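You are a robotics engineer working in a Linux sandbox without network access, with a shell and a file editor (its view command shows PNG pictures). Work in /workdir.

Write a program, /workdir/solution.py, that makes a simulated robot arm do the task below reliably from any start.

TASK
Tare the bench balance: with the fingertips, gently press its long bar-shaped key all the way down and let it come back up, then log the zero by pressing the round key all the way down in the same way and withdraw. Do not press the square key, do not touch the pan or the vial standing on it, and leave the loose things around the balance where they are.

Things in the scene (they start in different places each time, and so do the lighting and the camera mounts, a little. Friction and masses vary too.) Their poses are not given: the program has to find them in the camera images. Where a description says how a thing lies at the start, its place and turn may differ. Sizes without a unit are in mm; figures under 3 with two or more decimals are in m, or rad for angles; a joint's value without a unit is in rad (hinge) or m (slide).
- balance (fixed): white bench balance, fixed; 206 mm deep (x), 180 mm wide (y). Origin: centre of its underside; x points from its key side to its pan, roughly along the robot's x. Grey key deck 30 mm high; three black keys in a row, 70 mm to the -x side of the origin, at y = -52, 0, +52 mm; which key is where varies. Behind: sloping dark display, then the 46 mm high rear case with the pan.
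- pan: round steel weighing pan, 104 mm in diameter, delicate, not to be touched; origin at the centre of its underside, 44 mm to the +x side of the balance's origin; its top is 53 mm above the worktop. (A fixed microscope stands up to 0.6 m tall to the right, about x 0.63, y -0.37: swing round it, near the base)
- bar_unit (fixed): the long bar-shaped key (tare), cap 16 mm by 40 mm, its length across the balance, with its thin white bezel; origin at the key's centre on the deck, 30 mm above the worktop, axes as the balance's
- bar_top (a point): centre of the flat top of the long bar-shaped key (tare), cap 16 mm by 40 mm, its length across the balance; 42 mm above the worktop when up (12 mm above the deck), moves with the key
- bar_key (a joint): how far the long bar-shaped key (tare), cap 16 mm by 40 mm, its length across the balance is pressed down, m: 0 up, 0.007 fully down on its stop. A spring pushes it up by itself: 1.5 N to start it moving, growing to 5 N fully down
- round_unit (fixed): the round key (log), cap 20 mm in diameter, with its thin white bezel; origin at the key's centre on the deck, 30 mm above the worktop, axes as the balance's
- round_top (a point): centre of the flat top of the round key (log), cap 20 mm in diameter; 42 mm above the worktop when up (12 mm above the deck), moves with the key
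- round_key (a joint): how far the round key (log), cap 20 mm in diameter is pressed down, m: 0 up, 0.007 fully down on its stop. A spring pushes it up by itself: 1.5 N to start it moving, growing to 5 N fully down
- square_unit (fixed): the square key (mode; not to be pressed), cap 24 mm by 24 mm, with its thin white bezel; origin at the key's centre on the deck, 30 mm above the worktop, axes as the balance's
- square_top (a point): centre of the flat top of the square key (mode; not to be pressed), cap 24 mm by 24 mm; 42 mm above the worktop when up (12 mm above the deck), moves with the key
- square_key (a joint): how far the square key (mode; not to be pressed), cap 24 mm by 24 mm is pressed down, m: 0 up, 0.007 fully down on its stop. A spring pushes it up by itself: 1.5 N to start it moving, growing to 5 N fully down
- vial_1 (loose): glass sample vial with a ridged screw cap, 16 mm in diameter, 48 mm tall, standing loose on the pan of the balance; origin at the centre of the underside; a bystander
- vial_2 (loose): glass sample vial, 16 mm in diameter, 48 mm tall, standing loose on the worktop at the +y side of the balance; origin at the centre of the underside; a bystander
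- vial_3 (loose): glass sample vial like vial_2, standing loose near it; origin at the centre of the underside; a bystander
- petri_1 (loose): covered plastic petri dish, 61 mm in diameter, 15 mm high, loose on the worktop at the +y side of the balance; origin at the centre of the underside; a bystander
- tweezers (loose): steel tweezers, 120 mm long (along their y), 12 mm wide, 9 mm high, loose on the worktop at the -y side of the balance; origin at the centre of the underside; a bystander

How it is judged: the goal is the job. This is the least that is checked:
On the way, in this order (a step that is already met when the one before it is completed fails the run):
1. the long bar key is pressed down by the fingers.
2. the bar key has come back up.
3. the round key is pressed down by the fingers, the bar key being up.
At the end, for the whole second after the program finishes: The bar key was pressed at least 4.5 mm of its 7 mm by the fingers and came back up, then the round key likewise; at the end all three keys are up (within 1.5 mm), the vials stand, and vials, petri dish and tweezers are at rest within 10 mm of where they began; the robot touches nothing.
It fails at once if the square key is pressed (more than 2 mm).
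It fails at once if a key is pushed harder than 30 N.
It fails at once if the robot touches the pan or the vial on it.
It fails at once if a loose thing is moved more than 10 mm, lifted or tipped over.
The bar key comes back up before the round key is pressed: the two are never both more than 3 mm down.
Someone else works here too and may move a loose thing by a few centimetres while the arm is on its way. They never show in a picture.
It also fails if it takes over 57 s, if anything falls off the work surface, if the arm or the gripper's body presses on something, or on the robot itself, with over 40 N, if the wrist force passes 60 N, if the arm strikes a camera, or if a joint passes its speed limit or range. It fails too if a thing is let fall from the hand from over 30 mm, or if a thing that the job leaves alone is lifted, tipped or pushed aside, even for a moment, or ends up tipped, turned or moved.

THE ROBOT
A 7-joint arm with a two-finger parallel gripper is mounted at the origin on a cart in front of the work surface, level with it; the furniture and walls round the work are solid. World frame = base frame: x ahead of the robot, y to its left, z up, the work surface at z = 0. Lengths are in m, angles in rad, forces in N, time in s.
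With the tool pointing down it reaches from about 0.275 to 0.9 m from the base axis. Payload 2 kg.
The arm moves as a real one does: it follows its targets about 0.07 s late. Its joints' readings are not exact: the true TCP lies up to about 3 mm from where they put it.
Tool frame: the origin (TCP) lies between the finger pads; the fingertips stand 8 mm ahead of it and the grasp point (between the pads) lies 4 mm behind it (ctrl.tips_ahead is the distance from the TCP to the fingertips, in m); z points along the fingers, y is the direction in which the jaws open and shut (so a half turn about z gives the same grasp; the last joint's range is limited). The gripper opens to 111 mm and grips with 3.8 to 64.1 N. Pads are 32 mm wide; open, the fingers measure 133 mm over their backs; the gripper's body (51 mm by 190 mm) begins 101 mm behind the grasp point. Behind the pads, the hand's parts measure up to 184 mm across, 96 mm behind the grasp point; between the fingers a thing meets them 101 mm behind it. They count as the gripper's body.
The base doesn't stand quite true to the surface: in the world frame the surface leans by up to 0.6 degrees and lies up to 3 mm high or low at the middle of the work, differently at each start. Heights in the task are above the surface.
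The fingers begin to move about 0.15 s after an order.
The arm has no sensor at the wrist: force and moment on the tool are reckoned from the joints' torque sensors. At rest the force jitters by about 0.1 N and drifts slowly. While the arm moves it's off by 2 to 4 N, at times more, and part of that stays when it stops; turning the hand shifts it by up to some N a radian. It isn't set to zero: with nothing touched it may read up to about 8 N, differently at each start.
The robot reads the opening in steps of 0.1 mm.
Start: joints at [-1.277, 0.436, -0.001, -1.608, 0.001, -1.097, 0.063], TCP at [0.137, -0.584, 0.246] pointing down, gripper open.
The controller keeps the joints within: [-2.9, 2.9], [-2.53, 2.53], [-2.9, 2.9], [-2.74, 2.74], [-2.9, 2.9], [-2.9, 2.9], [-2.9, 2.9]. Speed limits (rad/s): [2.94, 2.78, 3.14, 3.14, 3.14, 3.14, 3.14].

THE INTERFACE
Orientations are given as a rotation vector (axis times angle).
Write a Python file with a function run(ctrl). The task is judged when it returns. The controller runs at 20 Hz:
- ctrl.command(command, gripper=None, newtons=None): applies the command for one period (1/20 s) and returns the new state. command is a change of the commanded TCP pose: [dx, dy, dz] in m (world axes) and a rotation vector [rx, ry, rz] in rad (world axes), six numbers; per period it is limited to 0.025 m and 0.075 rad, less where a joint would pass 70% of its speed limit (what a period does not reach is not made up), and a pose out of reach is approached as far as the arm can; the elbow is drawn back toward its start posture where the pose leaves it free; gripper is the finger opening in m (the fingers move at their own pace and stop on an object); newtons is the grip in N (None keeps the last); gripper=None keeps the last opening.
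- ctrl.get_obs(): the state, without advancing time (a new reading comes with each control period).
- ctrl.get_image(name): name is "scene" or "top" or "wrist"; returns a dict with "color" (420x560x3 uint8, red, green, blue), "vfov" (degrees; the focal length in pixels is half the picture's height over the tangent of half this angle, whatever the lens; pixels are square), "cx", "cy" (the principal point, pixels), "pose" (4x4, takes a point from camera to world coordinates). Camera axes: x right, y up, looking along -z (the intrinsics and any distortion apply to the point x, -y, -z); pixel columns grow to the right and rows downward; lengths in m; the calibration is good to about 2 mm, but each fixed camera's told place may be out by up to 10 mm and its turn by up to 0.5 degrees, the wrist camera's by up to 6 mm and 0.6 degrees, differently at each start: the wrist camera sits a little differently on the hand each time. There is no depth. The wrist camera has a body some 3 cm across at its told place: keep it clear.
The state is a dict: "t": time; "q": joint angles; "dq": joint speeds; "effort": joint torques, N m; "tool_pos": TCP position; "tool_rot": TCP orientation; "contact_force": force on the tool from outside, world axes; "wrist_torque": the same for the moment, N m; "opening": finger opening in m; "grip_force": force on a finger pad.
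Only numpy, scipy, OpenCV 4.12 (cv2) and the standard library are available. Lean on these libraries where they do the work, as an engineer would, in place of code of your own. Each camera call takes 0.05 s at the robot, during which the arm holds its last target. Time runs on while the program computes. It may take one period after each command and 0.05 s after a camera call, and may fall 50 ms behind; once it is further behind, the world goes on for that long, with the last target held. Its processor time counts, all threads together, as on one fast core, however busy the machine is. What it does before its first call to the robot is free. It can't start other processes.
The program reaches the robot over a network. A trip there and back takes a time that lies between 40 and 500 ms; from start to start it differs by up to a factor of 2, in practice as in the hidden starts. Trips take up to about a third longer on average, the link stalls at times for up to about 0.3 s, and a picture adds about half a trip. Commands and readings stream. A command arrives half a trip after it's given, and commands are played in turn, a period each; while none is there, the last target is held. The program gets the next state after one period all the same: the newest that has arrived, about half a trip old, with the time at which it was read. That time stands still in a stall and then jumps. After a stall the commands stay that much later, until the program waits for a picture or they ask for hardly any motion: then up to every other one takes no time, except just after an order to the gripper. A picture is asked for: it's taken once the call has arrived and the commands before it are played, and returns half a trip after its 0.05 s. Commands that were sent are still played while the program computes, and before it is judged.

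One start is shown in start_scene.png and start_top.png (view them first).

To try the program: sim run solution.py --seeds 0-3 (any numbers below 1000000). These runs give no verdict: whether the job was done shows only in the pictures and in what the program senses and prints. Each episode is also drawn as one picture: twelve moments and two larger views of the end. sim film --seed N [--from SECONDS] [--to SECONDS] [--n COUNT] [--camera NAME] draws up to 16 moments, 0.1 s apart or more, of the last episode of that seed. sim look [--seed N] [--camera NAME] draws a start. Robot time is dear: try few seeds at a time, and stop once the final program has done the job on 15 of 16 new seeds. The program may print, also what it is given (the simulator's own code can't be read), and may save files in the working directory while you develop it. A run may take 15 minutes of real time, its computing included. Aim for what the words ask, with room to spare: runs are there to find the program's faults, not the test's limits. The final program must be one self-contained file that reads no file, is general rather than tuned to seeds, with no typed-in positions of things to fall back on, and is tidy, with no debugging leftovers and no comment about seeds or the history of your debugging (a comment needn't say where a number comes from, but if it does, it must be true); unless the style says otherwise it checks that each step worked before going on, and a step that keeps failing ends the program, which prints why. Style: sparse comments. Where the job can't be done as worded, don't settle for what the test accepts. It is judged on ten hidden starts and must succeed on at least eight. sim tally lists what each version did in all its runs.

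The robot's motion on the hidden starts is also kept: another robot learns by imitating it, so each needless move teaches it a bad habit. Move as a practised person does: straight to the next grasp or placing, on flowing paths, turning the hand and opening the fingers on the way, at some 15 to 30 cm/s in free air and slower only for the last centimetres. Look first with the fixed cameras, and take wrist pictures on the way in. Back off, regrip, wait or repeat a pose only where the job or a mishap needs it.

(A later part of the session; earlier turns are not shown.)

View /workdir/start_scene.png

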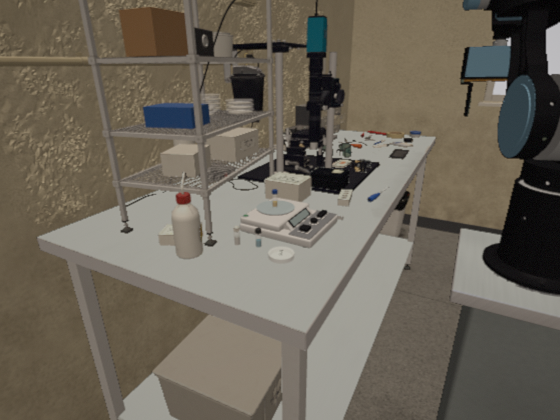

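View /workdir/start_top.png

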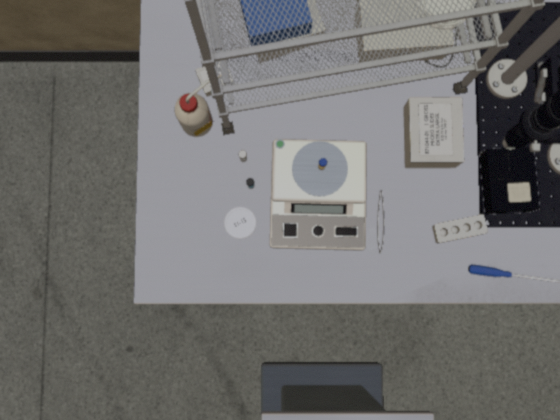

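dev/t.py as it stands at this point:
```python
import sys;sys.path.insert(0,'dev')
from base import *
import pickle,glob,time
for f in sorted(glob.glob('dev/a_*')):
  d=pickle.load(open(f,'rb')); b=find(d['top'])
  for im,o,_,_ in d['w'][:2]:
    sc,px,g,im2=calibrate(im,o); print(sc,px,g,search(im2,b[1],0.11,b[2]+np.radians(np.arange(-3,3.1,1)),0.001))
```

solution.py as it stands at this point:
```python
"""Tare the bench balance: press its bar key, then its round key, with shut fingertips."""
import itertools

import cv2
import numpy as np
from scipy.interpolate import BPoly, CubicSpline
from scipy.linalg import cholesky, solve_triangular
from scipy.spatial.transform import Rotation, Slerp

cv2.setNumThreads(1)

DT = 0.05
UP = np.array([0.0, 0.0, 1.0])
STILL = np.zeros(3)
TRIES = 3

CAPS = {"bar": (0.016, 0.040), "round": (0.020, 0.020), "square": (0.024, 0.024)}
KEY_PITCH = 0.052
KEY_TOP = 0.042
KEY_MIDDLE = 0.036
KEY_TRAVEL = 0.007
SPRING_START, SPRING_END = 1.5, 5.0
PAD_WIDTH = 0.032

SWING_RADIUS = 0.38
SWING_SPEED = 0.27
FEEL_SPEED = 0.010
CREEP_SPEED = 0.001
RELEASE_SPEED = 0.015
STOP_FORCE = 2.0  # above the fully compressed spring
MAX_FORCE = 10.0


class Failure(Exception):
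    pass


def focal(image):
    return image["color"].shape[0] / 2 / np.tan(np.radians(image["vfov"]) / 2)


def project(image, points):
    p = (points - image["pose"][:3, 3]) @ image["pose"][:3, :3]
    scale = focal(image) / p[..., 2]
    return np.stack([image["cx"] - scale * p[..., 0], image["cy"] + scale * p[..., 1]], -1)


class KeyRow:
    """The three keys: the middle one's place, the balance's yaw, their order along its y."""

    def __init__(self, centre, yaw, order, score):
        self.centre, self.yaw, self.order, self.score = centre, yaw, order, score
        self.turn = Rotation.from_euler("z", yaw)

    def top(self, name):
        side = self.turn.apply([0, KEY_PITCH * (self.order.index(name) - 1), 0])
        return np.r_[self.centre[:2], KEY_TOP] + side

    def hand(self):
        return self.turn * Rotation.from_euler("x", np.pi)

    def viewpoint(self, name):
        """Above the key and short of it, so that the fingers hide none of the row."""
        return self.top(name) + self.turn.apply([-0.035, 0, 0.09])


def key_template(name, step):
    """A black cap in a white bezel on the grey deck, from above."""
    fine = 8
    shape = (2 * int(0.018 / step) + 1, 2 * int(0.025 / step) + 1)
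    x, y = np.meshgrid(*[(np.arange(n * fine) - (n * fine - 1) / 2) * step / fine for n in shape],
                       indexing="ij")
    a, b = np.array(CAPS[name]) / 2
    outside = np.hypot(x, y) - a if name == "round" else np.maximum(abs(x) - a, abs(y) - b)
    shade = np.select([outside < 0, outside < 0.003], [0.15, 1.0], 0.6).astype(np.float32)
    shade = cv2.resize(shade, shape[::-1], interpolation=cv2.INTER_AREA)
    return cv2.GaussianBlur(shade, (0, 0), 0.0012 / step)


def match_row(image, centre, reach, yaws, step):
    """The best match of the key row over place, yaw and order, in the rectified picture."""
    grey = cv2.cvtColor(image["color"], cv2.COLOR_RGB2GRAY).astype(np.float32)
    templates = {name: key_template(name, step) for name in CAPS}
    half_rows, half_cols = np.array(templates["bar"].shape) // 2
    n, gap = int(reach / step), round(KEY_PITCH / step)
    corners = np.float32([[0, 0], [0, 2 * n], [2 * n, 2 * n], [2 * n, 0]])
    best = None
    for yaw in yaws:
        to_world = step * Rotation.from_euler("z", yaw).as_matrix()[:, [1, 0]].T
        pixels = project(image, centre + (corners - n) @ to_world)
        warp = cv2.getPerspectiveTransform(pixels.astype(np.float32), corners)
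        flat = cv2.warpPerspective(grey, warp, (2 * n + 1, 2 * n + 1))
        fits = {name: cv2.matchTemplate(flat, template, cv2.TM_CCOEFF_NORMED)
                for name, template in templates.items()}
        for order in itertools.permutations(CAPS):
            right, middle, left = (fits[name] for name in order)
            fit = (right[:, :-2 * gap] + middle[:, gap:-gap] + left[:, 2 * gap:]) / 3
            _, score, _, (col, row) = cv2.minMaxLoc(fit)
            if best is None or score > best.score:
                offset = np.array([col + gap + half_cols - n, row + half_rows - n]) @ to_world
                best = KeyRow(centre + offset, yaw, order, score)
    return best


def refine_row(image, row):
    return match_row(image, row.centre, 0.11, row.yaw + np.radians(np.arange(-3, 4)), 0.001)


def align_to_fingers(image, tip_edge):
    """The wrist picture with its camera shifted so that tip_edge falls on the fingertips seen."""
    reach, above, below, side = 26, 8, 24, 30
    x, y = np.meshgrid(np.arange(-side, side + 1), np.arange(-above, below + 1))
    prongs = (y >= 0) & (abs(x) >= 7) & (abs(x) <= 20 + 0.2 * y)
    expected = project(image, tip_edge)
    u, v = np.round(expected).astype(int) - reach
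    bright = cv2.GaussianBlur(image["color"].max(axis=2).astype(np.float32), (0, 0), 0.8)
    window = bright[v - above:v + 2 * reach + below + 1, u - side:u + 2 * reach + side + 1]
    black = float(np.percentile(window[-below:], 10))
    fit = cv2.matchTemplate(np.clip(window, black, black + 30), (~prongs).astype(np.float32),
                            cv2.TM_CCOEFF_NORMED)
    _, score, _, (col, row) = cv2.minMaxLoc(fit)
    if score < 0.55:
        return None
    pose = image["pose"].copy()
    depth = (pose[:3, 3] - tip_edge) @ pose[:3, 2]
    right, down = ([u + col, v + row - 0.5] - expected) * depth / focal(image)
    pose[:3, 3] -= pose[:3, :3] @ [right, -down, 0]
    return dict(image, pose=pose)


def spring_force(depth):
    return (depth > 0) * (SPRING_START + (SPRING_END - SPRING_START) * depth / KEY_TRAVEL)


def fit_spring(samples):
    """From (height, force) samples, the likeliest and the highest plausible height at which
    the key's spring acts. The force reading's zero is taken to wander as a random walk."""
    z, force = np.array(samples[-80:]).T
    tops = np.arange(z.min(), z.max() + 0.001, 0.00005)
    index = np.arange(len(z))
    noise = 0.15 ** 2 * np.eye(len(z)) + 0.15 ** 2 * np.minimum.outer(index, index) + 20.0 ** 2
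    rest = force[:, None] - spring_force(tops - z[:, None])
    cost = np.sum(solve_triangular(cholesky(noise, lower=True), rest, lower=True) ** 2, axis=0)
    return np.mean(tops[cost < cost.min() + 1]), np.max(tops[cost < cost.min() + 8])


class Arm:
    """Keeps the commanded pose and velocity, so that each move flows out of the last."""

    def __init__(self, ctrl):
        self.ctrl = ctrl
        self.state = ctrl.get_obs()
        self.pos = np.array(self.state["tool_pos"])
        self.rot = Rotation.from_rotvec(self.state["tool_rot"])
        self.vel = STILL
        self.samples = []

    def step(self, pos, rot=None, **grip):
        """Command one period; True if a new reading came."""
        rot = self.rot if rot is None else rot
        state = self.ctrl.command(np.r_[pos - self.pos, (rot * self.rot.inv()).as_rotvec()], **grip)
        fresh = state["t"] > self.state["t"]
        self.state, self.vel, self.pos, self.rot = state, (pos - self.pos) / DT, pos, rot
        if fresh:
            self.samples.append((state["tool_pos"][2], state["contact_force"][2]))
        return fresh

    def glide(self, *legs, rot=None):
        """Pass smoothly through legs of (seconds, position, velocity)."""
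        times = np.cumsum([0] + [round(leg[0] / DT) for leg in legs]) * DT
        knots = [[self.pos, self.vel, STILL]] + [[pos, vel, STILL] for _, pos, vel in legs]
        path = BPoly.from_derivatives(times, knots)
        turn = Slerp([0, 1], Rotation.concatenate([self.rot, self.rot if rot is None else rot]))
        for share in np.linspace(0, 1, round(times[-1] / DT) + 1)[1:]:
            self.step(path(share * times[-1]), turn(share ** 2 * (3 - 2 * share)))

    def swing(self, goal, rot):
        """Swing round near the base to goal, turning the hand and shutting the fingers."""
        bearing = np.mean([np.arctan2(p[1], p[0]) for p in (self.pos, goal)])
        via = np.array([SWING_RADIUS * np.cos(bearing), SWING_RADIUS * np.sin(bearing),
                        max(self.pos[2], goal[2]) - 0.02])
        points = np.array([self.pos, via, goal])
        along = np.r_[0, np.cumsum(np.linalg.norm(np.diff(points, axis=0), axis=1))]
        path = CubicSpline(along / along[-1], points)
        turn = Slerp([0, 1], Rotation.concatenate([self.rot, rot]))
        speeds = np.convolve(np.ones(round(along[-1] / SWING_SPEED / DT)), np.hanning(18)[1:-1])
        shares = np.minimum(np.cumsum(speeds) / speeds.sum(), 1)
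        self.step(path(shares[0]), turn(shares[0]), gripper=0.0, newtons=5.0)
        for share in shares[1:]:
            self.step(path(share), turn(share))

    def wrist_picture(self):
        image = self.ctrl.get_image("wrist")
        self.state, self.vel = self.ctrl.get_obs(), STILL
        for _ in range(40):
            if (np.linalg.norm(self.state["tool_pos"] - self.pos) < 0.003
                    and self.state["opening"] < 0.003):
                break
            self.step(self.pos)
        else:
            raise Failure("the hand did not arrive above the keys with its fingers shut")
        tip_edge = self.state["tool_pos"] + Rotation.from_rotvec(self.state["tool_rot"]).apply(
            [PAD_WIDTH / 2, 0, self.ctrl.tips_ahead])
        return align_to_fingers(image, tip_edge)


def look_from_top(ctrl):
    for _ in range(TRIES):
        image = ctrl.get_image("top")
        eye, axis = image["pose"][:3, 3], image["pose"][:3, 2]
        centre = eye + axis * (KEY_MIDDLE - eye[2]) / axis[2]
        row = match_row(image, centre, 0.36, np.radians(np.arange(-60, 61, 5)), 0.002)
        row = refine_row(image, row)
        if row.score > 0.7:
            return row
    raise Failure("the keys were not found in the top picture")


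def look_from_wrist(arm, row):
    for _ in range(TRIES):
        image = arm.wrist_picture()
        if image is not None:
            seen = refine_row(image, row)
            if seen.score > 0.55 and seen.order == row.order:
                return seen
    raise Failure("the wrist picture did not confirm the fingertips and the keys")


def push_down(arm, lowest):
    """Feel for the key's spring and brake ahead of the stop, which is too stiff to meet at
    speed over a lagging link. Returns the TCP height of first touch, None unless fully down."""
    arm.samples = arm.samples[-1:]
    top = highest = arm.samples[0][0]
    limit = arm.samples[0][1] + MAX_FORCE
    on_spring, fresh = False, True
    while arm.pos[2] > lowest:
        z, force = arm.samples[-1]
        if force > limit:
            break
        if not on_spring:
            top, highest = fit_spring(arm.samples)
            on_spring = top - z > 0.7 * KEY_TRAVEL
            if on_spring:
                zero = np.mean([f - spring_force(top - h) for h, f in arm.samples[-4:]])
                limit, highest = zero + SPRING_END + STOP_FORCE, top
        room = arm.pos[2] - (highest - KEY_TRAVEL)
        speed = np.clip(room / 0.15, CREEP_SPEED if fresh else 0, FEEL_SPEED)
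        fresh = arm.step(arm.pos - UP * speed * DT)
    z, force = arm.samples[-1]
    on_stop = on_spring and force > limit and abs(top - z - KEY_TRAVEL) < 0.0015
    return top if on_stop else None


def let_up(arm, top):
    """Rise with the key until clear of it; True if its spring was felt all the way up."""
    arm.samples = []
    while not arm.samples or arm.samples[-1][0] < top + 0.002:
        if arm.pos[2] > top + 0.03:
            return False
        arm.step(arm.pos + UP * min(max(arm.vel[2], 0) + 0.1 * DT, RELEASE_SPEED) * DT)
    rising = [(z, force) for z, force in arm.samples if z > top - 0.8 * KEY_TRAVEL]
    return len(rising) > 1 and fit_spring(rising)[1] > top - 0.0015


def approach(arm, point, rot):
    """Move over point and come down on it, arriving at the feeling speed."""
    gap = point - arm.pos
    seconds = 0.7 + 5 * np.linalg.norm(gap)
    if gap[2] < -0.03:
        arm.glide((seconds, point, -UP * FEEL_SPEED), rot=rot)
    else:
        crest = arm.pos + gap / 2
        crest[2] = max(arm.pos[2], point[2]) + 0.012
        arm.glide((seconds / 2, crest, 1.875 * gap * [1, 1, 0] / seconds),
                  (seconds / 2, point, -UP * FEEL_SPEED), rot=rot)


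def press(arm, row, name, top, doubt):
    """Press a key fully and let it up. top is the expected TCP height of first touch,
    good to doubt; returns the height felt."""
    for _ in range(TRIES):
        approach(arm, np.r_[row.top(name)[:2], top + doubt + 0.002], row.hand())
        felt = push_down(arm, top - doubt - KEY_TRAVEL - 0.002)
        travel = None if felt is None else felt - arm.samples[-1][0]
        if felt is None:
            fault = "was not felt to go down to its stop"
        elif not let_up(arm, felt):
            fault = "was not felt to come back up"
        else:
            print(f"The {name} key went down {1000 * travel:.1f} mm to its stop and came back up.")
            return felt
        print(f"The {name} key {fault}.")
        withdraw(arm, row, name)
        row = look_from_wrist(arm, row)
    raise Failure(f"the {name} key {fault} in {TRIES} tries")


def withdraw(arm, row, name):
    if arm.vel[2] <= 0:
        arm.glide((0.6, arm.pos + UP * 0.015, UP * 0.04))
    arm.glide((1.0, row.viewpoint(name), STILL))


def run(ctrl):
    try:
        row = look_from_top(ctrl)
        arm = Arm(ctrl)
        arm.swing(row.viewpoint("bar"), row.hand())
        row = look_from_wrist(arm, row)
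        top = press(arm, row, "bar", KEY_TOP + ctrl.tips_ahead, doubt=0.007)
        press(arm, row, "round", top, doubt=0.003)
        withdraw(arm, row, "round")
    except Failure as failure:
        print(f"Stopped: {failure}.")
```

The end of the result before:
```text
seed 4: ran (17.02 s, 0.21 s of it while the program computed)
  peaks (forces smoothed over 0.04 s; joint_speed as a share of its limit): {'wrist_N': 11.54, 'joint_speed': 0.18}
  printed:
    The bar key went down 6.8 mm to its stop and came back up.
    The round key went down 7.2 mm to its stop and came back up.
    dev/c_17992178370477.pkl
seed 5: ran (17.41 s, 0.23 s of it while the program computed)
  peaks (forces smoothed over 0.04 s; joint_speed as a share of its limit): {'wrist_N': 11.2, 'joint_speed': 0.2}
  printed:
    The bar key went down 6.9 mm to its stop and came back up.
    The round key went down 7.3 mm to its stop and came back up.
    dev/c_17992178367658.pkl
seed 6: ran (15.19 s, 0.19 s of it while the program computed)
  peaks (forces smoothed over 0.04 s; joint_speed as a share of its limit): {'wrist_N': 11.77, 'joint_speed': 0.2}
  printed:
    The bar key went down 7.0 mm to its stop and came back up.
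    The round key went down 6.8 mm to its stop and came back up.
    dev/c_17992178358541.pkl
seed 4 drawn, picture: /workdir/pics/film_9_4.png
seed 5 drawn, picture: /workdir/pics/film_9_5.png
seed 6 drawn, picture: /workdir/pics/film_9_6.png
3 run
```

```bash
cd /workdir; cat > dev/l.py <<'E'
import numpy as np,pickle,sys
np.set_printoptions(precision=1,suppress=True,linewidth=150)
log,im=pickle.load(open(sys.argv[1],'rb'))
p0=log[0][1]
for i,(tag,p,o) in enumerate(log):
    if tag!='swing' or i%8==0: print(tag[:5],'%.2f v%.0f %.2f %.2f'%(o['t'],np.linalg.norm(p-p0)*2e4,p[2]*1e3,o['tool_pos'][2]*1e3),'%.1f'%o['contact_force'][2])
    p0=p
E
python3 dev/l.py dev/c_17992178367658.pkl
```

View /workdir/pics/film_9_5.png

```text
swing 0.69 v0 245.77 245.76 -0.7
swing 1.09 v178 247.89 245.55 -0.8
swing 1.50 v280 251.83 250.74 -0.8
swing 1.90 v272 250.13 253.41 -0.6
swing 2.30 v267 242.21 249.17 0.7
swing 2.70 v265 228.07 238.79 -0.6
swing 3.10 v267 207.71 222.19 -1.0
swing 3.50 v272 181.12 200.72 -2.3
swing 3.89 v251 149.12 172.64 -0.5
swing 4.31 v30 132.36 140.90 -0.8
glide 4.81 v1 131.94 133.25 0.2
glide 4.87 v9 131.55 133.19 0.2
glide 4.92 v22 130.59 133.13 0.4
glide 4.97 v38 128.91 133.05 0.4
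glide 5.03 v56 126.42 132.97 0.5
glide 5.06 v75 123.10 132.86 0.6
glide 5.12 v92 119.01 132.27 0.8
glide 5.17 v108 114.24 131.19 1.1
glide 5.22 v120 108.90 128.93 1.7
glide 5.28 v129 103.17 125.96 1.3
glide 5.31 v134 97.22 123.47 0.2
glide 5.35 v134 91.23 120.00 0.2
glide 5.42 v131 85.39 113.58 -0.5
glide 5.47 v123 79.89 108.02 -1.1
glide 5.52 v112 74.89 101.98 -0.8
glide 5.57 v97 70.51 95.69 -1.0
glide 5.62 v81 66.85 89.39 -1.3
glide 5.67 v63 63.97 82.31 -1.6
glide 5.72 v46 61.85 76.73 -0.6
glide 5.76 v30 60.43 73.39 -0.8
glide 5.83 v18 59.56 67.79 -0.5
glide 5.86 v11 59.00 65.59 -0.2
push_ 5.92 v1 58.95 62.70 -0.5
push_ 5.96 v10 58.45 61.32 -0.4
push_ 5.99 v10 57.95 60.58 -0.2
push_ 6.08 v10 57.45 59.83 -0.3
push_ 6.12 v10 56.95 59.85 -0.4
push_ 6.17 v10 56.45 60.00 -0.1
push_ 6.21 v10 55.95 59.99 -0.2
push_ 6.27 v10 55.45 59.61 -0.4
push_ 6.33 v10 54.95 58.87 -0.2
push_ 6.38 v10 54.45 58.11 -0.1
push_ 6.42 v10 53.95 57.34 -0.3
push_ 6.47 v10 53.45 56.62 -0.2
push_ 6.52 v10 52.95 56.08 -0.1
push_ 6.56 v10 52.45 55.60 0.0
push_ 6.62 v10 51.95 54.99 -0.4
push_ 6.67 v10 51.45 54.50 -0.2
push_ 6.72 v10 50.95 54.02 -0.2
push_ 6.77 v10 50.45 53.53 0.1
push_ 6.82 v10 49.95 53.04 0.1
push_ 6.86 v10 49.45 52.62 -0.2
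push_ 6.92 v10 48.95 52.03 -0.3
push_ 6.96 v10 48.45 51.60 -0.2
push_ 7.01 v10 47.95 51.10 -0.5
push_ 7.07 v10 47.45 50.51 -0.5
push_ 7.12 v10 46.95 50.01 -0.5
push_ 7.14 v10 46.45 49.76 -0.6
push_ 7.22 v10 45.95 49.04 1.0
push_ 7.27 v10 45.45 48.57 1.3
push_ 7.32 v10 44.95 48.08 1.5
push_ 7.37 v10 44.45 47.58 1.5
push_ 7.42 v10 43.95 47.00 1.9
push_ 7.46 v8 43.55 46.66 2.0
push_ 7.53 v6 43.27 45.99 2.4
push_ 7.58 v4 43.09 45.49 2.4
push_ 7.62 v2 42.97 45.07 2.6
push_ 7.67 v2 42.89 44.58 2.8
push_ 7.71 v1 42.84 44.23 3.0
push_ 7.74 v3 42.67 44.01 3.1
push_ 7.83 v2 42.56 43.69 3.2
push_ 7.87 v1 42.48 43.62 3.2
push_ 7.92 v1 42.43 43.59 3.2
push_ 7.97 v1 42.38 43.56 3.3
push_ 8.02 v1 42.33 43.48 3.4
push_ 8.07 v1 42.28 43.36 3.5
push_ 8.11 v1 42.23 43.27 3.5
push_ 8.17 v1 42.18 43.17 3.7
push_ 8.22 v1 42.13 43.10 3.6
push_ 8.27 v1 42.08 43.05 3.6
push_ 8.32 v1 42.03 42.99 3.7
push_ 8.36 v1 41.98 42.95 3.8
push_ 8.42 v1 41.93 42.89 3.9
push_ 8.45 v1 41.88 42.85 3.9
push_ 8.53 v1 41.83 42.77 3.8
push_ 8.57 v1 41.78 42.72 3.9
push_ 8.62 v1 41.73 42.67 3.8
push_ 8.66 v1 41.68 42.63 3.9
push_ 8.72 v1 41.63 42.57 4.0
push_ 8.76 v1 41.58 42.52 4.1
push_ 8.82 v1 41.53 42.47 5.9
push_ 8.87 v1 41.48 42.45 6.9
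let_u 8.92 v5 41.73 42.44 7.7
let_u 8.97 v10 42.23 42.42 8.2
let_u 9.02 v15 42.98 42.41 8.7
let_u 9.07 v15 43.73 42.40 9.5
let_u 9.11 v15 44.48 42.42 8.8
let_u 9.16 v15 45.23 42.52 4.2
let_u 9.22 v15 45.98 42.76 3.8
let_u 9.27 v15 46.73 43.02 4.0
let_u 9.32 v15 47.48 43.59 3.7
let_u 9.37 v15 48.23 44.40 3.3
let_u 9.43 v15 48.98 45.51 2.6
let_u 9.47 v15 49.73 46.33 2.0
let_u 9.49 v15 50.48 46.81 2.0
let_u 9.56 v15 51.23 48.04 1.1
let_u 9.60 v15 51.98 48.75 1.0
let_u 9.67 v15 52.73 49.81 -0.8
let_u 9.72 v15 53.48 50.53 -0.9
let_u 9.77 v15 54.23 51.25 -0.8
let_u 9.82 v15 54.98 51.99 -1.0
glide 9.88 v16 55.79 52.88 -0.9
glide 9.91 v23 56.91 53.41 -0.9
glide 9.97 v35 58.40 54.33 -1.3
glide 10.02 v47 60.22 55.11 -1.2
glide 10.07 v60 62.15 55.90 -1.2
glide 10.12 v71 63.98 56.76 -1.7
glide 10.17 v80 65.46 57.87 -1.9
glide 10.22 v89 66.45 59.35 -1.7
glide 10.26 v96 66.90 60.89 -1.8
glide 10.31 v101 66.98 62.97 -1.4
glide 10.36 v101 66.89 65.05 -1.2
glide 10.42 v96 66.36 67.07 -0.9
glide 10.47 v90 65.21 68.30 -0.7
glide 10.53 v82 63.50 69.15 -1.2
glide 10.57 v73 61.44 69.22 -0.9
glide 10.62 v62 59.30 68.77 -0.7
glide 10.65 v49 57.37 68.16 -0.6
glide 10.72 v34 55.88 65.85 -0.2
glide 10.77 v21 54.91 64.06 0.4
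glide 10.82 v12 54.33 61.18 0.7
push_ 10.87 v1 54.28 59.10 0.5
push_ 10.91 v10 53.78 57.23 0.4
push_ 10.94 v10 53.28 55.99 0.2
push_ 11.02 v10 52.78 54.32 -0.0
push_ 11.07 v10 52.28 54.08 0.0
push_ 11.12 v10 51.78 54.12 0.1
push_ 11.17 v10 51.28 54.15 0.0
push_ 11.22 v10 50.78 54.12 0.0
push_ 11.27 v10 50.28 53.91 0.1
push_ 11.32 v10 49.78 53.49 -0.1
push_ 11.36 v10 49.28 53.02 -0.5
push_ 11.42 v10 48.78 52.29 -0.4
push_ 11.47 v10 48.28 51.65 -0.1
push_ 11.50 v10 47.78 51.24 -0.5
push_ 11.57 v10 47.28 50.48 -0.4
push_ 11.62 v10 46.78 49.89 1.1
push_ 11.66 v10 46.28 49.58 1.5
push_ 11.72 v10 45.78 49.05 1.8
push_ 11.77 v10 45.28 48.57 1.9
push_ 11.81 v10 44.78 48.16 1.9
push_ 11.86 v9 44.34 47.64 2.2
push_ 11.92 v6 44.04 47.04 2.5
push_ 11.97 v4 43.84 46.44 3.1
push_ 12.02 v3 43.71 46.02 3.2
push_ 12.07 v2 43.63 45.52 3.1
push_ 12.12 v1 43.57 45.08 3.3
push_ 12.17 v2 43.45 44.75 3.5
push_ 12.22 v2 43.37 44.54 3.6
push_ 12.28 v1 43.31 44.42 3.7
push_ 12.32 v1 43.26 44.38 3.6
push_ 12.36 v1 43.21 44.36 3.6
push_ 12.42 v1 43.16 44.29 3.7
push_ 12.47 v1 43.11 44.21 3.7
push_ 12.52 v1 43.06 44.12 3.7
push_ 12.56 v1 43.01 44.05 3.7
push_ 12.62 v1 42.96 43.96 4.0
push_ 12.65 v1 42.91 43.91 4.0
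push_ 12.72 v1 42.86 43.84 4.1
push_ 12.76 v1 42.81 43.80 4.1
push_ 12.81 v1 42.76 43.75 4.3
push_ 12.88 v1 42.71 43.68 4.2
push_ 12.92 v1 42.66 43.64 4.3
push_ 12.96 v1 42.61 43.60 4.2
push_ 13.02 v1 42.56 43.54 4.2
push_ 13.07 v1 42.51 43.50 4.3
push_ 13.12 v1 42.46 43.45 4.2
push_ 13.16 v1 42.41 43.42 4.3
push_ 13.22 v1 42.36 43.36 4.3
push_ 13.27 v1 42.31 43.32 4.2
push_ 13.32 v1 42.26 43.28 4.2
push_ 13.36 v1 42.21 43.24 4.3
push_ 13.42 v1 42.16 43.19 4.2
push_ 13.47 v1 42.11 43.15 4.4
push_ 13.53 v1 42.06 43.10 4.2
push_ 13.55 v1 42.01 43.08 4.1
push_ 13.61 v1 41.96 43.02 4.3
push_ 13.67 v1 41.91 42.94 4.3
push_ 13.72 v1 41.86 42.90 5.6
push_ 13.77 v1 41.81 42.89 6.2
push_ 13.79 v1 41.76 42.88 6.4
push_ 13.88 v1 41.71 42.87 7.2
let_u 13.92 v5 41.96 42.86 7.9
let_u 13.96 v10 42.46 42.84 8.6
let_u 13.99 v15 43.21 42.83 9.1
let_u 14.07 v15 43.96 42.81 10.1
let_u 14.11 v15 44.71 42.81 10.0
let_u 14.16 v15 45.46 42.84 8.9
let_u 14.19 v15 46.21 42.86 7.9
let_u 14.26 v15 46.96 43.06 3.9
let_u 14.32 v15 47.71 43.55 3.3
let_u 14.36 v15 48.46 44.09 3.0
let_u 14.42 v15 49.21 45.06 2.3
let_u 14.46 v15 49.96 45.86 1.8
let_u 14.52 v15 50.71 46.99 1.4
let_u 14.57 v15 51.46 47.92 0.6
let_u 14.61 v15 52.21 48.64 0.1
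let_u 14.68 v15 52.96 49.72 -0.5
let_u 14.72 v15 53.71 50.33 -1.8
let_u 14.77 v15 54.46 50.99 -1.3
let_u 14.79 v15 55.21 51.33 -1.4
let_u 14.88 v15 55.96 52.65 -0.8
glide 14.92 v17 56.79 53.36 -0.7
glide 14.97 v25 58.03 54.22 -0.5
glide 15.02 v41 59.99 55.05 -0.5
glide 15.07 v61 62.82 56.00 -0.5
glide 15.10 v82 66.60 56.40 -1.0
glide 15.16 v103 71.29 57.38 -1.1
glide 15.21 v121 76.80 58.45 -1.2
glide 15.24 v136 82.95 59.44 -1.1
glide 15.26 v146 89.54 60.07 -1.4
glide 15.26 v151 96.32 60.07 -1.4
glide 15.41 v150 103.05 71.07 -2.2
glide 15.47 v143 109.47 77.11 -0.5
glide 15.52 v131 115.35 80.69 -1.6
glide 15.57 v114 120.48 84.31 -2.6
glide 15.61 v94 124.70 88.37 -2.6
glide 15.68 v72 127.92 96.88 -1.2
glide 15.72 v49 130.13 104.18 -1.5
glide 15.77 v28 131.40 110.27 -0.8
glide 15.81 v12 131.92 115.95 -1.0
glide 15.87 v2 132.00 122.74 -0.3
```

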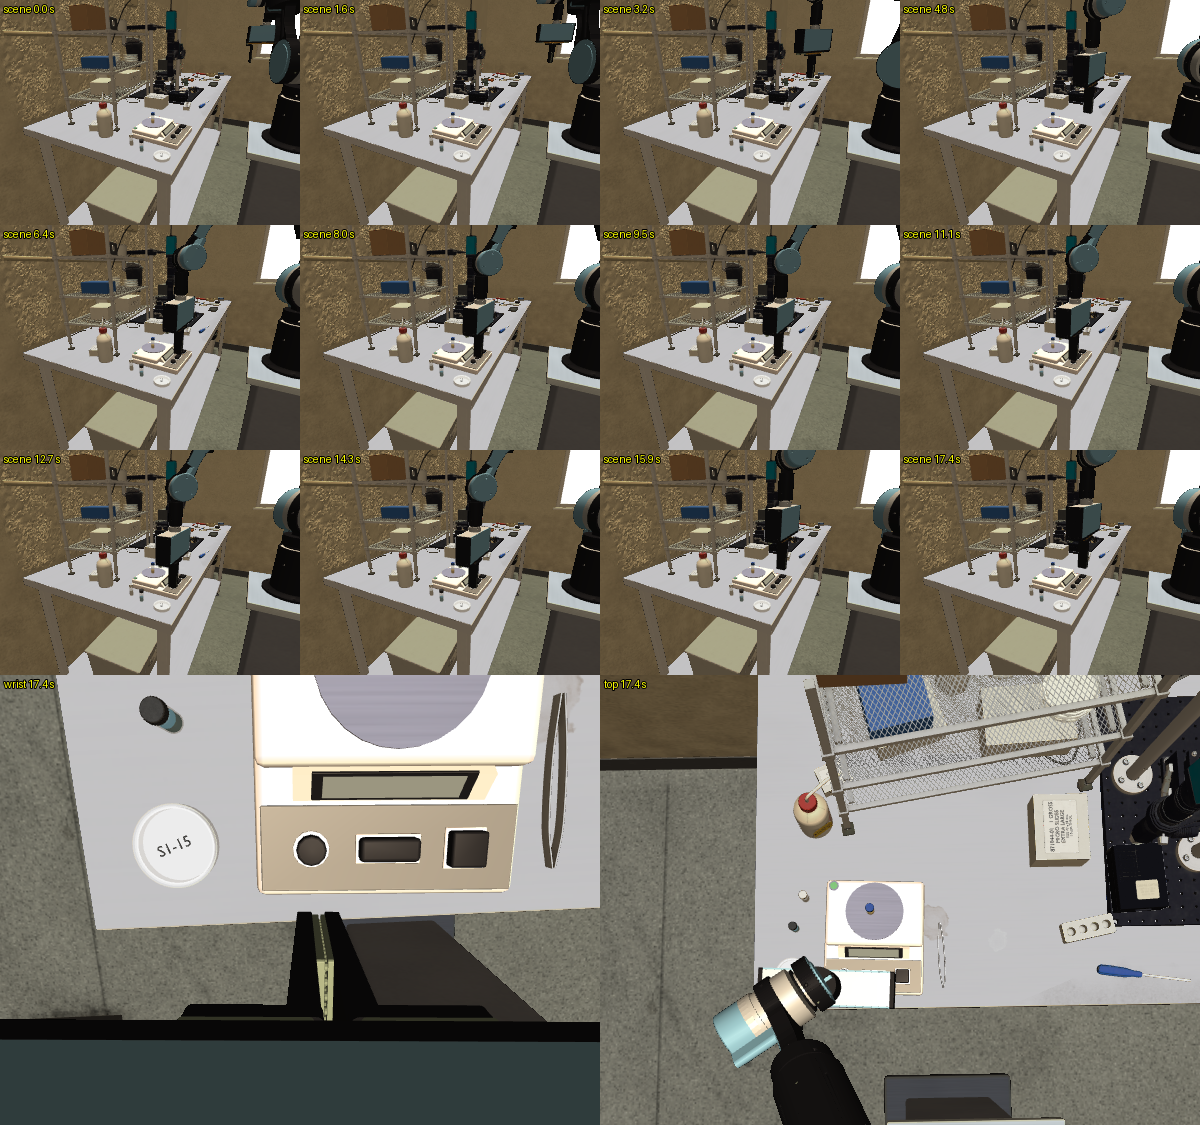

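```bash
cd /workdir; python3 - <<'E'
s=open('solution.py').read()
def rep(a,b):
    global s
    assert s.count(a)==1,a
    s=s.replace(a,b)
rep("[-0.035, 0, 0.09]","[-0.03, 0, 0.09]")
rep("PAD_WIDTH = 0.032\n","PAD_WIDTH = 0.032\nARM_GIVE = 0.0005  # how far the hand stays above its target on a fully pressed key\n")
rep("CREEP_SPEED = 0.001\n","CREEP_SPEED = 0.0012\n")
rep('''    if score < 0.55:
        return None
''','''    if score < 0.55:
        print("The fingertips were not made out; using the wrist camera's told place.")
        return image
''')
rep('''        image = arm.wrist_picture()
        if image is not None:
            seen = refine_row(image, row)
            if seen.score > 0.55 and seen.order == row.order:
                return seen
    raise Failure("the wrist picture did not confirm the fingertips and the keys")''','''        seen = refine_row(arm.wrist_picture(), row)
        if seen.score > 0.55 and seen.order == row.order:
            return seen
    raise Failure("the wrist picture did not confirm the keys")''')
s=s[:s.index('def push_down')]+'''def approach(arm, point, rot):
    """Move over point and come down on it, arriving at the feeling speed."""
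    gap = point - arm.pos
    seconds = 0.7 + 4.5 * np.linalg.norm(gap)
    if gap[2] < -0.03:
        arm.glide((seconds, point, -UP * FEEL_SPEED), rot=rot)
    else:
        crest = arm.pos + gap / 2
        crest[2] = max(arm.pos[2], point[2]) + 0.012
        arm.glide((seconds / 2, crest, 1.875 * gap * [1, 1, 0] / seconds),
                  (seconds / 2, point, -UP * FEEL_SPEED), rot=rot)


def push_down(arm, low, high):
    """Feel for the key's top between the TCP heights low and high, and brake ahead of its stop,
    which is too stiff to meet at speed over a lagging link.
    Returns the TCP height of first touch, or None unless the key is fully down."""
    arm.samples = arm.samples[-1:]
    z, force = arm.samples[0]
    limit = force + MAX_FORCE
    top = highest = high
    on_spring, fresh = False, True
    while force < limit and arm.pos[2] > low - KEY_TRAVEL - 0.002:
        if not on_spring:
            top, highest = fit_spring(arm.samples)
            on_spring = top - z > 0.7 * KEY_TRAVEL
            if on_spring:
                zero = np.mean([f - spring_force(top - h) for h, f in arm.samples[-4:]])
                limit = zero + SPRING_END + STOP_FORCE
        room = arm.pos[2] - (min(highest, high) - KEY_TRAVEL - ARM_GIVE)
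        speed = np.clip(room / 0.15, CREEP_SPEED if fresh else 0, FEEL_SPEED)
        fresh = arm.step(arm.pos - UP * speed * DT)
        z, force = arm.samples[-1]
    if on_spring and force >= limit and abs(top - z - KEY_TRAVEL) < 0.0015:
        return top
    return None


def let_up(arm, top):
    """Rise with the key until clear of it; True if its spring was felt all the way up."""
    arm.samples = arm.samples[-1:]
    while arm.samples[-1][0] < top + 0.002:
        if arm.pos[2] > top + 0.03:
            return False
        speed = min(max(arm.vel[2], 0) + RELEASE_SPEED / 3, RELEASE_SPEED)
        arm.step(arm.pos + UP * speed * DT)
    rising = [(z, force) for z, force in arm.samples if z > top - 0.8 * KEY_TRAVEL]
    return fit_spring(rising)[1] > top - 0.0015


def withdraw(arm, row, name):
    if arm.vel[2] <= 0:
        arm.glide((0.6, arm.pos + UP * 0.015, UP * 0.04))
    arm.glide((1.0, row.viewpoint(name), STILL))


def press(arm, row, name, expected, doubt):
    """Press a key fully and let it up. The TCP height of first touch is within doubt of expected.
    Returns the row as last seen and the height felt."""
    for attempt in range(TRIES):
        if attempt:
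            row = look_from_wrist(arm, row)
        approach(arm, np.r_[row.top(name)[:2], expected + doubt + 0.002], row.hand())
        top = push_down(arm, expected - doubt, expected + doubt)
        bottom = arm.samples[-1][0]
        if top is None:
            print(f"The {name} key was not felt to go down to its stop.")
        elif not let_up(arm, top):
            print(f"The {name} key was not felt to come back up.")
        else:
            print(f"The {name} key went down {1000 * (top - bottom):.1f} mm and came back up.")
            return row, top
        withdraw(arm, row, name)
    raise Failure(f"pressing the {name} key failed {TRIES} times")


def run(ctrl):
    try:
        row = look_from_top(ctrl)
        arm = Arm(ctrl)
        arm.swing(row.viewpoint("bar"), row.hand())
        row = look_from_wrist(arm, row)
        row, top = press(arm, row, "bar", KEY_TOP + ctrl.tips_ahead, doubt=0.007)
        row, _ = press(arm, row, "round", top, doubt=0.003)
        withdraw(arm, row, "round")
    except Failure as failure:
        print(f"Stopped: {failure}.")
'''
open('solution.py','w').write(s)
E
for s in $(seq 20 49); do sim look --seed $s --camera top; done | awk '{print $2}' > dev/looks.txt
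cat > dev/t.py <<'E'
import sys;sys.path.insert(0,'.')
import solution as S, pickle,glob,cv2,numpy as np,itertools
perm=itertools.permutations
class I: 
    skip=None
    @staticmethod
    def permutations(c): return [p for p in perm(c) if p!=I.skip]
S.itertools=I
def second(im,row):
    I.skip=row.order; r=S.refine_row(im,row); I.skip=None; return r.score
class C:
    def __init__(s,im): s.im=im
    def get_image(s,n): return s.im
if len(sys.argv)>1:
  im=pickle.load(open(sorted(glob.glob('dev/p_*'))[0],'rb'))['top']; tiles=[]
  for f in open('dev/looks.txt').read().split():
    im['color']=cv2.imread(f)[...,::-1].copy(); r=S.look_from_top(C(im))
    print(r.centre.round(3),round(np.degrees(r.yaw)),r.order,'%.2f %.2f'%(r.score,second(im,r)))
    t=cv2.imread(f)
    for n,c in (('bar',(0,0,255)),('round',(0,255,0))): cv2.circle(t,tuple(S.project(im,r.top(n)).round().astype(int).tolist()),2,c,-1)
    tiles.append(t[90:330,130:430])
  cv2.imwrite('dev/m.png',np.vstack([np.hstack(tiles[i:i+6]) for i in range(0,30,6)]))
ml=cv2.minMaxLoc; last=[0]
def mm(x): r=ml(x); last[0]=r; return r
cv2.minMaxLoc=mm
for f in sorted(glob.glob('dev/c_*')):
    log,ims=pickle.load(open(f,'rb')); r=S.look_from_top(C(ims[0][1])); _,im,o=ims[1]
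    im2=S.align_to_fingers(im,o['tool_pos']+S.Rotation.from_rotvec(o['tool_rot']).apply([.016,0,.008])); fs=last[0][1]
    w=S.refine_row(im2,r)
    print('top %.2f/%.2f tip %.2f wrist %.2f/%.2f'%(r.score,second(ims[0][1],r),fs,w.score,second(im2,w)),w.order,((w.centre-r.centre)*1e3).round(1),((im2['pose']-im['pose'])[:3,3]*1e3).round(1))
E
python3 dev/t.py 1
```

View /workdir/dev/m.png

```text
[0.471 0.117 0.036] 15 ('round', 'bar', 'square') 0.91 0.64
[0.429 0.219 0.036] 7 ('bar', 'round', 'square') 0.93 0.67
[0.473 0.098 0.036] -13 ('square', 'bar', 'round') 0.93 0.70
[0.479 0.074 0.036] -26 ('bar', 'square', 'round') 0.92 0.69
[0.458 0.006 0.036] 8 ('square', 'round', 'bar') 0.91 0.71
[0.515 0.085 0.036] 4 ('round', 'bar', 'square') 0.93 0.69
[0.498 0.042 0.036] 29 ('bar', 'square', 'round') 0.94 0.69
[0.484 0.136 0.036] 17 ('round', 'square', 'bar') 0.92 0.72
[0.489 0.167 0.036] -33 ('bar', 'round', 'square') 0.94 0.68
[0.472 0.115 0.036] 10 ('bar', 'square', 'round') 0.94 0.67
[0.476 0.095 0.036] -4 ('square', 'round', 'bar') 0.93 0.62
[0.511 0.044 0.036] 19 ('bar', 'round', 'square') 0.91 0.71
[0.437 0.226 0.036] 7 ('round', 'bar', 'square') 0.93 0.70
[0.477 0.13  0.036] 9 ('bar', 'round', 'square') 0.92 0.64
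[0.519 0.105 0.036] 4 ('square', 'bar', 'round') 0.94 0.69
[0.488 0.163 0.036] 9 ('square', 'round', 'bar') 0.94 0.68
[0.448 0.123 0.036] -5 ('bar', 'square', 'round') 0.94 0.71
[0.467 0.176 0.036] 0 ('square', 'bar', 'round') 0.94 0.71
[0.475 0.139 0.036] 18 ('round', 'square', 'bar') 0.94 0.70
[0.454 0.153 0.036] -12 ('round', 'bar', 'square') 0.94 0.69
[0.445 0.133 0.036] -6 ('square', 'bar', 'round') 0.92 0.71
[0.447 0.102 0.036] -4 ('bar', 'square', 'round') 0.94 0.64
[0.424 0.123 0.036] 8 ('square', 'round', 'bar') 0.94 0.69
[0.509 0.007 0.036] 29 ('square', 'round', 'bar') 0.92 0.71
[0.488 0.084 0.036] 12 ('bar', 'round', 'square') 0.94 0.69
[0.435 0.082 0.036] 5 ('round', 'square', 'bar') 0.94 0.69
[0.526 0.008 0.036] 5 ('square', 'round', 'bar') 0.93 0.69
[0.469 0.157 0.036] 17 ('round', 'square', 'bar') 0.93 0.71
[0.439 0.134 0.036] -3 ('square', 'round', 'bar') 0.93 0.68
[0.459 0.144 0.036] -2 ('square', 'bar', 'round') 0.94 0.68
top 0.95/0.70 tip 0.89 wrist 0.79/0.58 ('round', 'bar', 'square') [2.8 7.1 0. ] [ 0.6  1.4 -0.2]
top 0.93/0.71 tip 0.90 wrist 0.84/0.58 ('square', 'bar', 'round') [1.1 2.  0. ] [-5.1  0.6  1.2]
top 0.94/0.70 tip 0.91 wrist 0.83/0.59 ('round', 'square', 'bar') [ 9.7 -1.7  0. ] [-3.3  2.2  0.9]
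```

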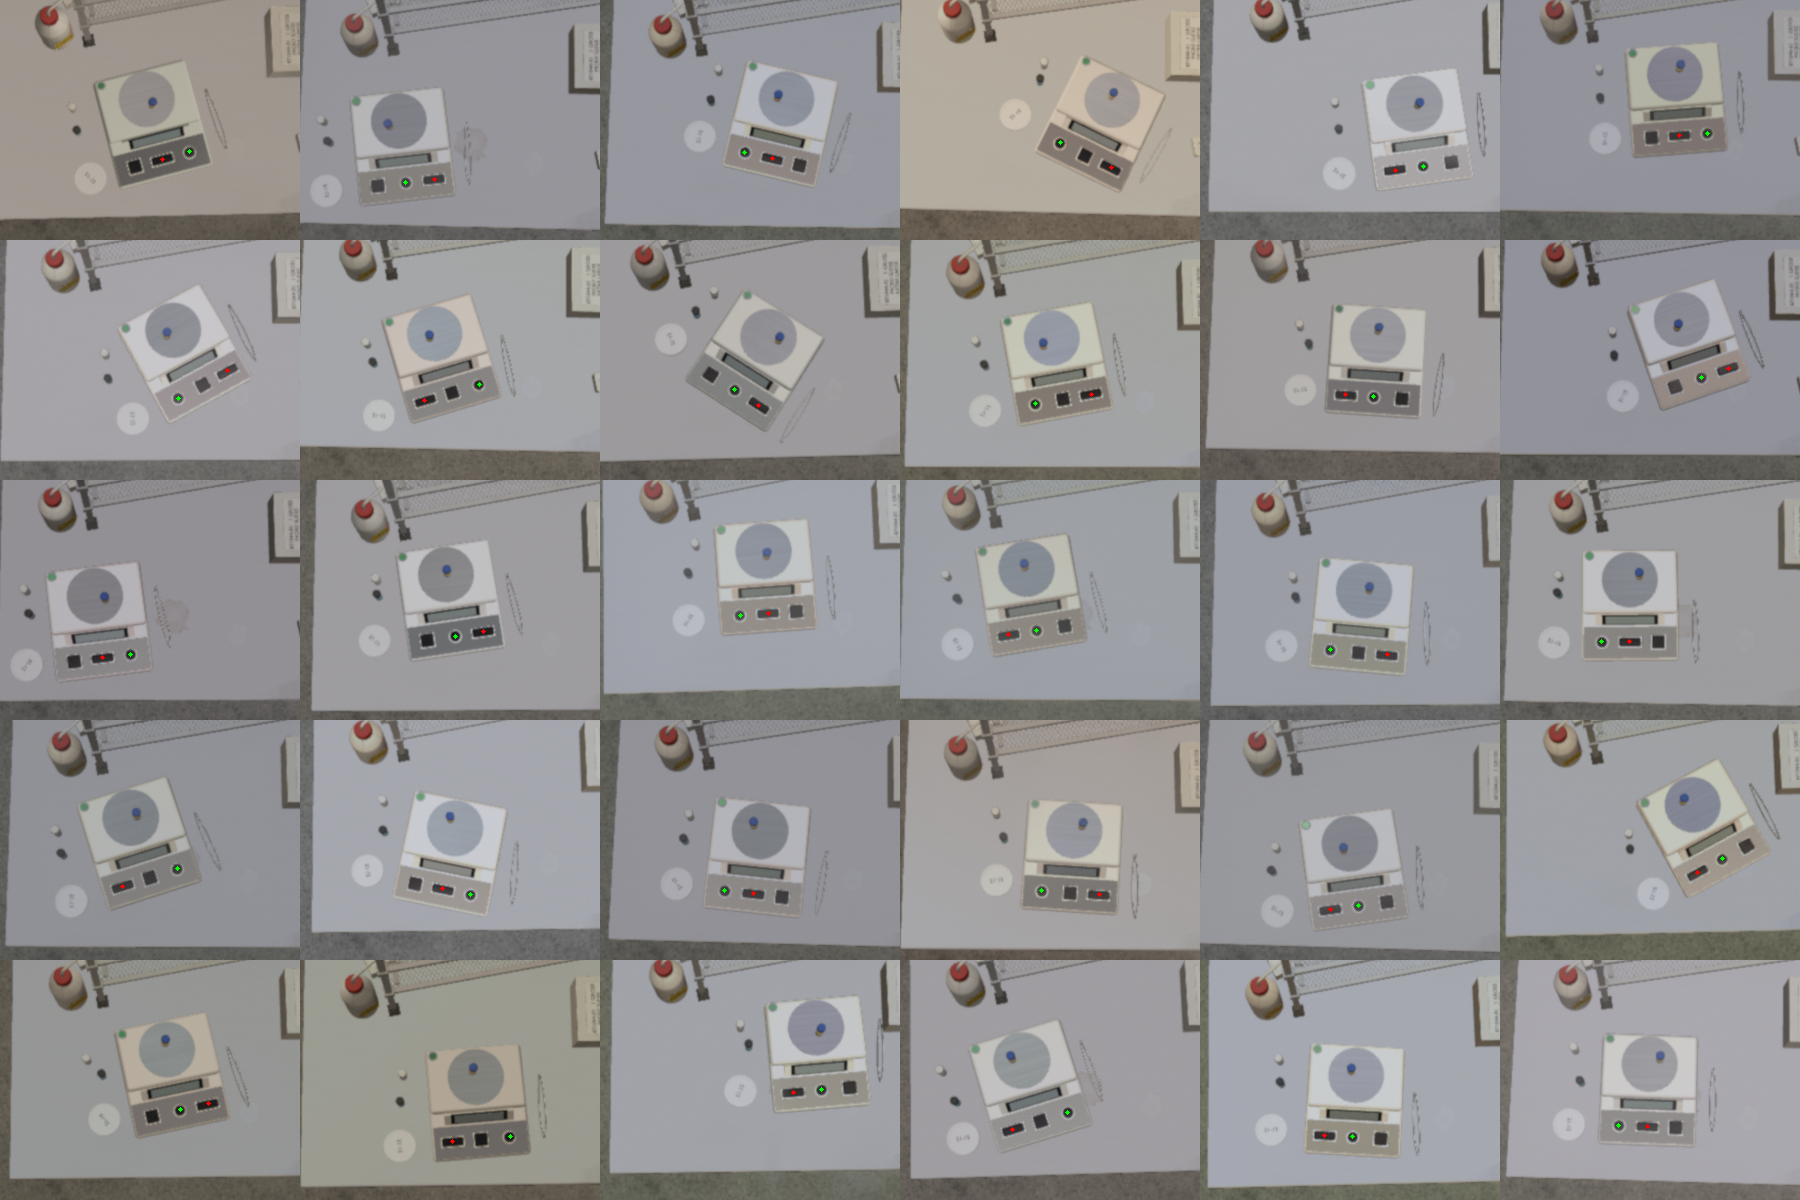

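```bash
cd /workdir; rm dev/c_*; cat solution.py dev/wrap.py > logged.py; sim run logged.py --seeds 24,34,46; python3 dev/t.py; python3 dev/l.py $(ls dev/c_* | head -1) | awk 'NR>25' | pr -3 -t -w 130
```

```text
seed 24: ran (14.62 s, 0.21 s of it while the program computed)
  peaks (forces smoothed over 0.04 s; joint_speed as a share of its limit): {'wrist_N': 11.12, 'joint_speed': 0.19}
  printed:
    The bar key went down 7.2 mm and came back up.
    The round key went down 7.1 mm and came back up.
    dev/c_17992180049269.pkl
seed 34: ran (15.62 s, 0.21 s of it while the program computed)
  peaks (forces smoothed over 0.04 s; joint_speed as a share of its limit): {'wrist_N': 13.87, 'joint_speed': 0.18}
  printed:
    The bar key went down 7.2 mm and came back up.
    The round key went down 7.1 mm and came back up.
    dev/c_17992180056198.pkl
seed 46: ran (16.25 s, 0.22 s of it while the program computed)
  peaks (forces smoothed over 0.04 s; joint_speed as a share of its limit): {'wrist_N': 14.32, 'joint_speed': 0.18}
  printed:
    The bar key went down 7.1 mm and came back up.
    The round key went down 7.0 mm and came back up.
    dev/c_17992180059454.pkl
seed 24 drawn, picture: /workdir/pics/film_12_24.png
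seed 34 drawn, picture: /workdir/pics/film_12_34.png
seed 46 drawn, picture: /workdir/pics/film_12_46.png
3 run
top 0.92/0.70 tip 0.93 wrist 0.84/0.63 ('square', 'round', 'bar') [ 9.3 -7.6  0. ] [-5.  -7.2  1.4]
top 0.93/0.68 tip 0.93 wrist 0.85/0.59 ('square', 'bar', 'round') [ 5.5 10.3  0. ] [ 2.8 -3.1 -0.6]
top 0.92/0.69 tip 0.91 wrist 0.82/0.55 ('square', 'round', 'bar') [2.5 6.2 0. ] [-4.4 -2.   1.1]
glide 4.88 v71 64.38 80.10 1.9		   let_u 7.70 v5 42.18 42.49 10.7	      push_ 10.49 v10 44.24 46.57 5.3
glide 4.95 v51 62.05 72.99 2.8		   let_u 7.75 v10 42.68 42.48 11.5	      push_ 10.54 v10 43.74 46.07 5.2
glide 5.00 v33 60.50 68.73 3.1		   let_u 7.78 v15 43.43 42.46 11.9	      push_ 10.60 v10 43.24 45.47 5.7
glide 5.03 v19 59.57 66.34 2.7		   let_u 7.83 v15 44.18 42.45 12.6	      push_ 10.64 v9 42.79 45.05 6.0
glide 5.08 v11 59.00 63.86 2.3		   let_u 7.88 v15 44.93 42.55 7.9	      push_ 10.70 v6 42.48 44.47 6.1
push_ 5.15 v10 58.50 60.83 1.7		   let_u 7.95 v15 45.68 42.78 6.2	      push_ 10.73 v4 42.27 44.13 6.5
push_ 5.20 v10 58.00 59.75 1.7		   let_u 7.98 v15 46.43 42.96 6.0	      push_ 10.79 v3 42.14 43.55 6.8
push_ 5.24 v10 57.50 59.35 1.6		   let_u 8.03 v15 47.18 43.43 5.8	      push_ 10.85 v2 42.06 43.03 7.0
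push_ 5.28 v10 57.00 59.23 1.9		   let_u 8.09 v15 47.93 44.29 5.0	      push_ 10.89 v1 42.00 42.73 7.2
push_ 5.35 v10 56.50 59.24 1.8		   let_u 8.15 v15 48.68 45.38 4.3	      push_ 10.93 v1 41.94 42.56 7.3
push_ 5.39 v10 56.00 59.13 1.9		   let_u 8.19 v15 49.43 46.19 4.0	      push_ 10.98 v1 41.88 42.37 7.3
push_ 5.42 v10 55.50 58.92 1.8		   let_u 8.25 v15 50.18 47.31 3.7	      push_ 11.03 v1 41.82 42.31 7.3
push_ 5.50 v10 55.00 58.11 1.7		   let_u 8.29 v15 50.93 48.07 3.3	      push_ 11.09 v1 41.76 42.27 7.4
push_ 5.54 v10 54.50 57.51 1.5		   let_u 8.35 v15 51.68 49.06 2.7	      push_ 11.13 v1 41.70 42.24 7.5
push_ 5.59 v10 54.00 56.77 1.5		   let_u 8.40 v15 52.43 49.85 1.1	      push_ 11.20 v1 41.64 42.20 7.7
push_ 5.65 v10 53.50 55.93 1.6		   let_u 8.44 v15 53.18 50.46 1.2	      push_ 11.24 v1 41.58 42.16 7.7
push_ 5.69 v10 53.00 55.39 1.4		   let_u 8.47 v15 53.93 50.93 1.2	      push_ 11.29 v1 41.52 42.11 9.8
push_ 5.74 v10 52.50 54.80 1.8		   let_u 8.55 v15 54.68 52.03 0.9	      let_u 11.34 v5 41.77 42.07 11.6
push_ 5.80 v10 52.00 54.18 1.6		   glide 8.60 v17 55.52 52.80 0.9	      let_u 11.39 v10 42.27 42.05 12.7
push_ 5.83 v10 51.50 53.92 1.6		   glide 8.65 v28 56.78 53.58 0.9	      let_u 11.45 v15 43.02 42.03 13.5
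push_ 5.89 v10 51.00 53.26 1.6		   glide 8.69 v44 58.55 54.24 1.0	      let_u 11.49 v15 43.77 42.04 13.1
push_ 5.95 v10 50.50 52.68 1.7		   glide 8.74 v62 60.67 55.03 0.9	      let_u 11.55 v15 44.52 42.12 9.6
push_ 6.00 v10 50.00 52.19 1.5		   glide 8.78 v76 62.84 55.75 0.8	      let_u 11.57 v15 45.27 42.16 7.7
push_ 6.04 v10 49.50 51.77 1.6		   glide 8.85 v87 64.71 57.30 0.6	      let_u 11.65 v15 46.02 42.54 7.4
push_ 6.09 v10 49.00 51.27 1.8		   glide 8.88 v95 66.01 58.38 0.4	      let_u 11.70 v15 46.77 43.14 6.8
push_ 6.15 v10 48.50 50.67 1.6		   glide 8.93 v100 66.64 60.40 1.4	      let_u 11.75 v15 47.52 43.98 6.1
push_ 6.19 v10 48.00 50.25 1.6		   glide 8.99 v104 66.74 63.15 2.0	      let_u 11.79 v15 48.27 44.78 5.3
push_ 6.25 v10 47.50 49.66 2.8		   glide 9.04 v104 66.63 65.39 2.1	      let_u 11.85 v15 49.02 45.95 4.7
push_ 6.30 v10 47.00 49.19 3.4		   glide 9.09 v101 65.96 67.10 2.3	      let_u 11.89 v15 49.77 46.75 4.4
push_ 6.34 v10 46.50 48.79 3.5		   glide 9.15 v95 64.56 68.07 2.5	      let_u 11.93 v15 50.52 47.51 4.3
push_ 6.40 v10 46.00 48.23 3.9		   glide 9.18 v88 62.57 68.20 2.0	      let_u 11.98 v15 51.27 48.36 3.7
push_ 6.45 v10 45.50 47.73 3.9		   glide 9.25 v77 60.30 67.99 1.5	      let_u 12.05 v15 52.02 49.38 2.2
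push_ 6.49 v10 45.00 47.32 4.3		   glide 9.28 v62 58.15 67.50 2.0	      let_u 12.09 v15 52.77 49.94 1.8
push_ 6.55 v10 44.50 46.73 4.8		   glide 9.35 v43 56.45 65.52 2.1	      let_u 12.14 v15 53.52 50.60 1.7
push_ 6.58 v10 44.00 46.40 4.9		   glide 9.38 v25 55.35 64.44 2.2	      let_u 12.20 v15 54.27 51.46 1.6
push_ 6.65 v8 43.58 45.72 5.2		   glide 9.45 v12 54.74 60.56 2.1	      glide 12.24 v17 55.10 52.13 1.7
push_ 6.70 v6 43.30 45.22 5.3		   push_ 9.49 v10 54.24 58.38 2.2	      glide 12.30 v26 56.35 53.08 1.6
push_ 6.75 v4 43.10 44.72 5.6		   push_ 9.53 v10 53.74 56.50 1.9	      glide 12.34 v41 58.34 53.76 1.7
push_ 6.79 v3 42.98 44.31 5.7		   push_ 9.58 v10 53.24 54.90 1.8	      glide 12.40 v61 61.23 54.71 1.5
push_ 6.84 v2 42.89 43.88 5.7		   push_ 9.65 v10 52.74 53.97 1.9	      glide 12.45 v82 65.08 55.62 1.3
push_ 6.89 v1 42.83 43.55 5.8		   push_ 9.69 v10 52.24 53.85 2.1	      glide 12.49 v102 69.88 56.61 1.0
push_ 6.95 v1 42.77 43.32 6.1		   push_ 9.74 v10 51.74 53.82 2.1	      glide 12.55 v121 75.50 58.77 0.8
push_ 7.00 v1 42.71 43.23 6.2		   push_ 9.80 v10 51.24 53.69 2.1	      glide 12.60 v135 81.79 61.73 0.9
push_ 7.03 v1 42.65 43.20 6.2		   push_ 9.82 v10 50.74 53.56 2.1	      glide 12.64 v145 88.53 65.09 1.3
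push_ 7.09 v1 42.59 43.17 6.2		   push_ 9.90 v10 50.24 52.91 2.0	      glide 12.68 v150 95.48 69.21 0.8
push_ 7.13 v1 42.53 43.16 6.3		   push_ 9.94 v10 49.74 52.43 2.3	      glide 12.75 v149 102.36 77.16 -0.2
push_ 7.20 v1 42.47 43.10 6.3		   push_ 10.00 v10 49.24 51.69 2.1	      glide 12.80 v142 108.94 83.97 0.5
push_ 7.24 v1 42.41 43.05 6.3		   push_ 10.05 v10 48.74 51.07 2.2	      glide 12.84 v130 114.95 89.97 0.8
push_ 7.29 v1 42.35 42.98 6.3		   push_ 10.10 v10 48.24 50.47 2.3	      glide 12.89 v114 120.20 97.33 0.7
push_ 7.34 v1 42.29 42.90 6.3		   push_ 10.14 v10 47.74 50.00 2.3	      glide 12.93 v94 124.52 102.19 1.1
push_ 7.38 v1 42.23 42.84 6.4		   push_ 10.20 v10 47.24 49.39 2.4	      glide 12.99 v71 127.82 111.45 1.2
push_ 7.44 v1 42.17 42.74 6.5		   push_ 10.24 v10 46.74 48.99 3.8	      glide 13.05 v49 130.08 118.64 1.2
push_ 7.49 v1 42.11 42.67 6.3		   push_ 10.30 v10 46.24 48.44 4.1	      glide 13.10 v28 131.38 123.76 1.5
push_ 7.54 v1 42.05 42.61 6.5		   push_ 10.34 v10 45.74 48.05 4.4	      glide 13.13 v12 131.92 126.55 1.9
push_ 7.60 v1 41.99 42.54 8.2		   push_ 10.40 v10 45.24 47.50 4.6	      glide 13.20 v2 132.00 130.53 2.1
push_ 7.65 v1 41.93 42.51 9.6		   push_ 10.44 v10 44.74 47.08 4.9
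```

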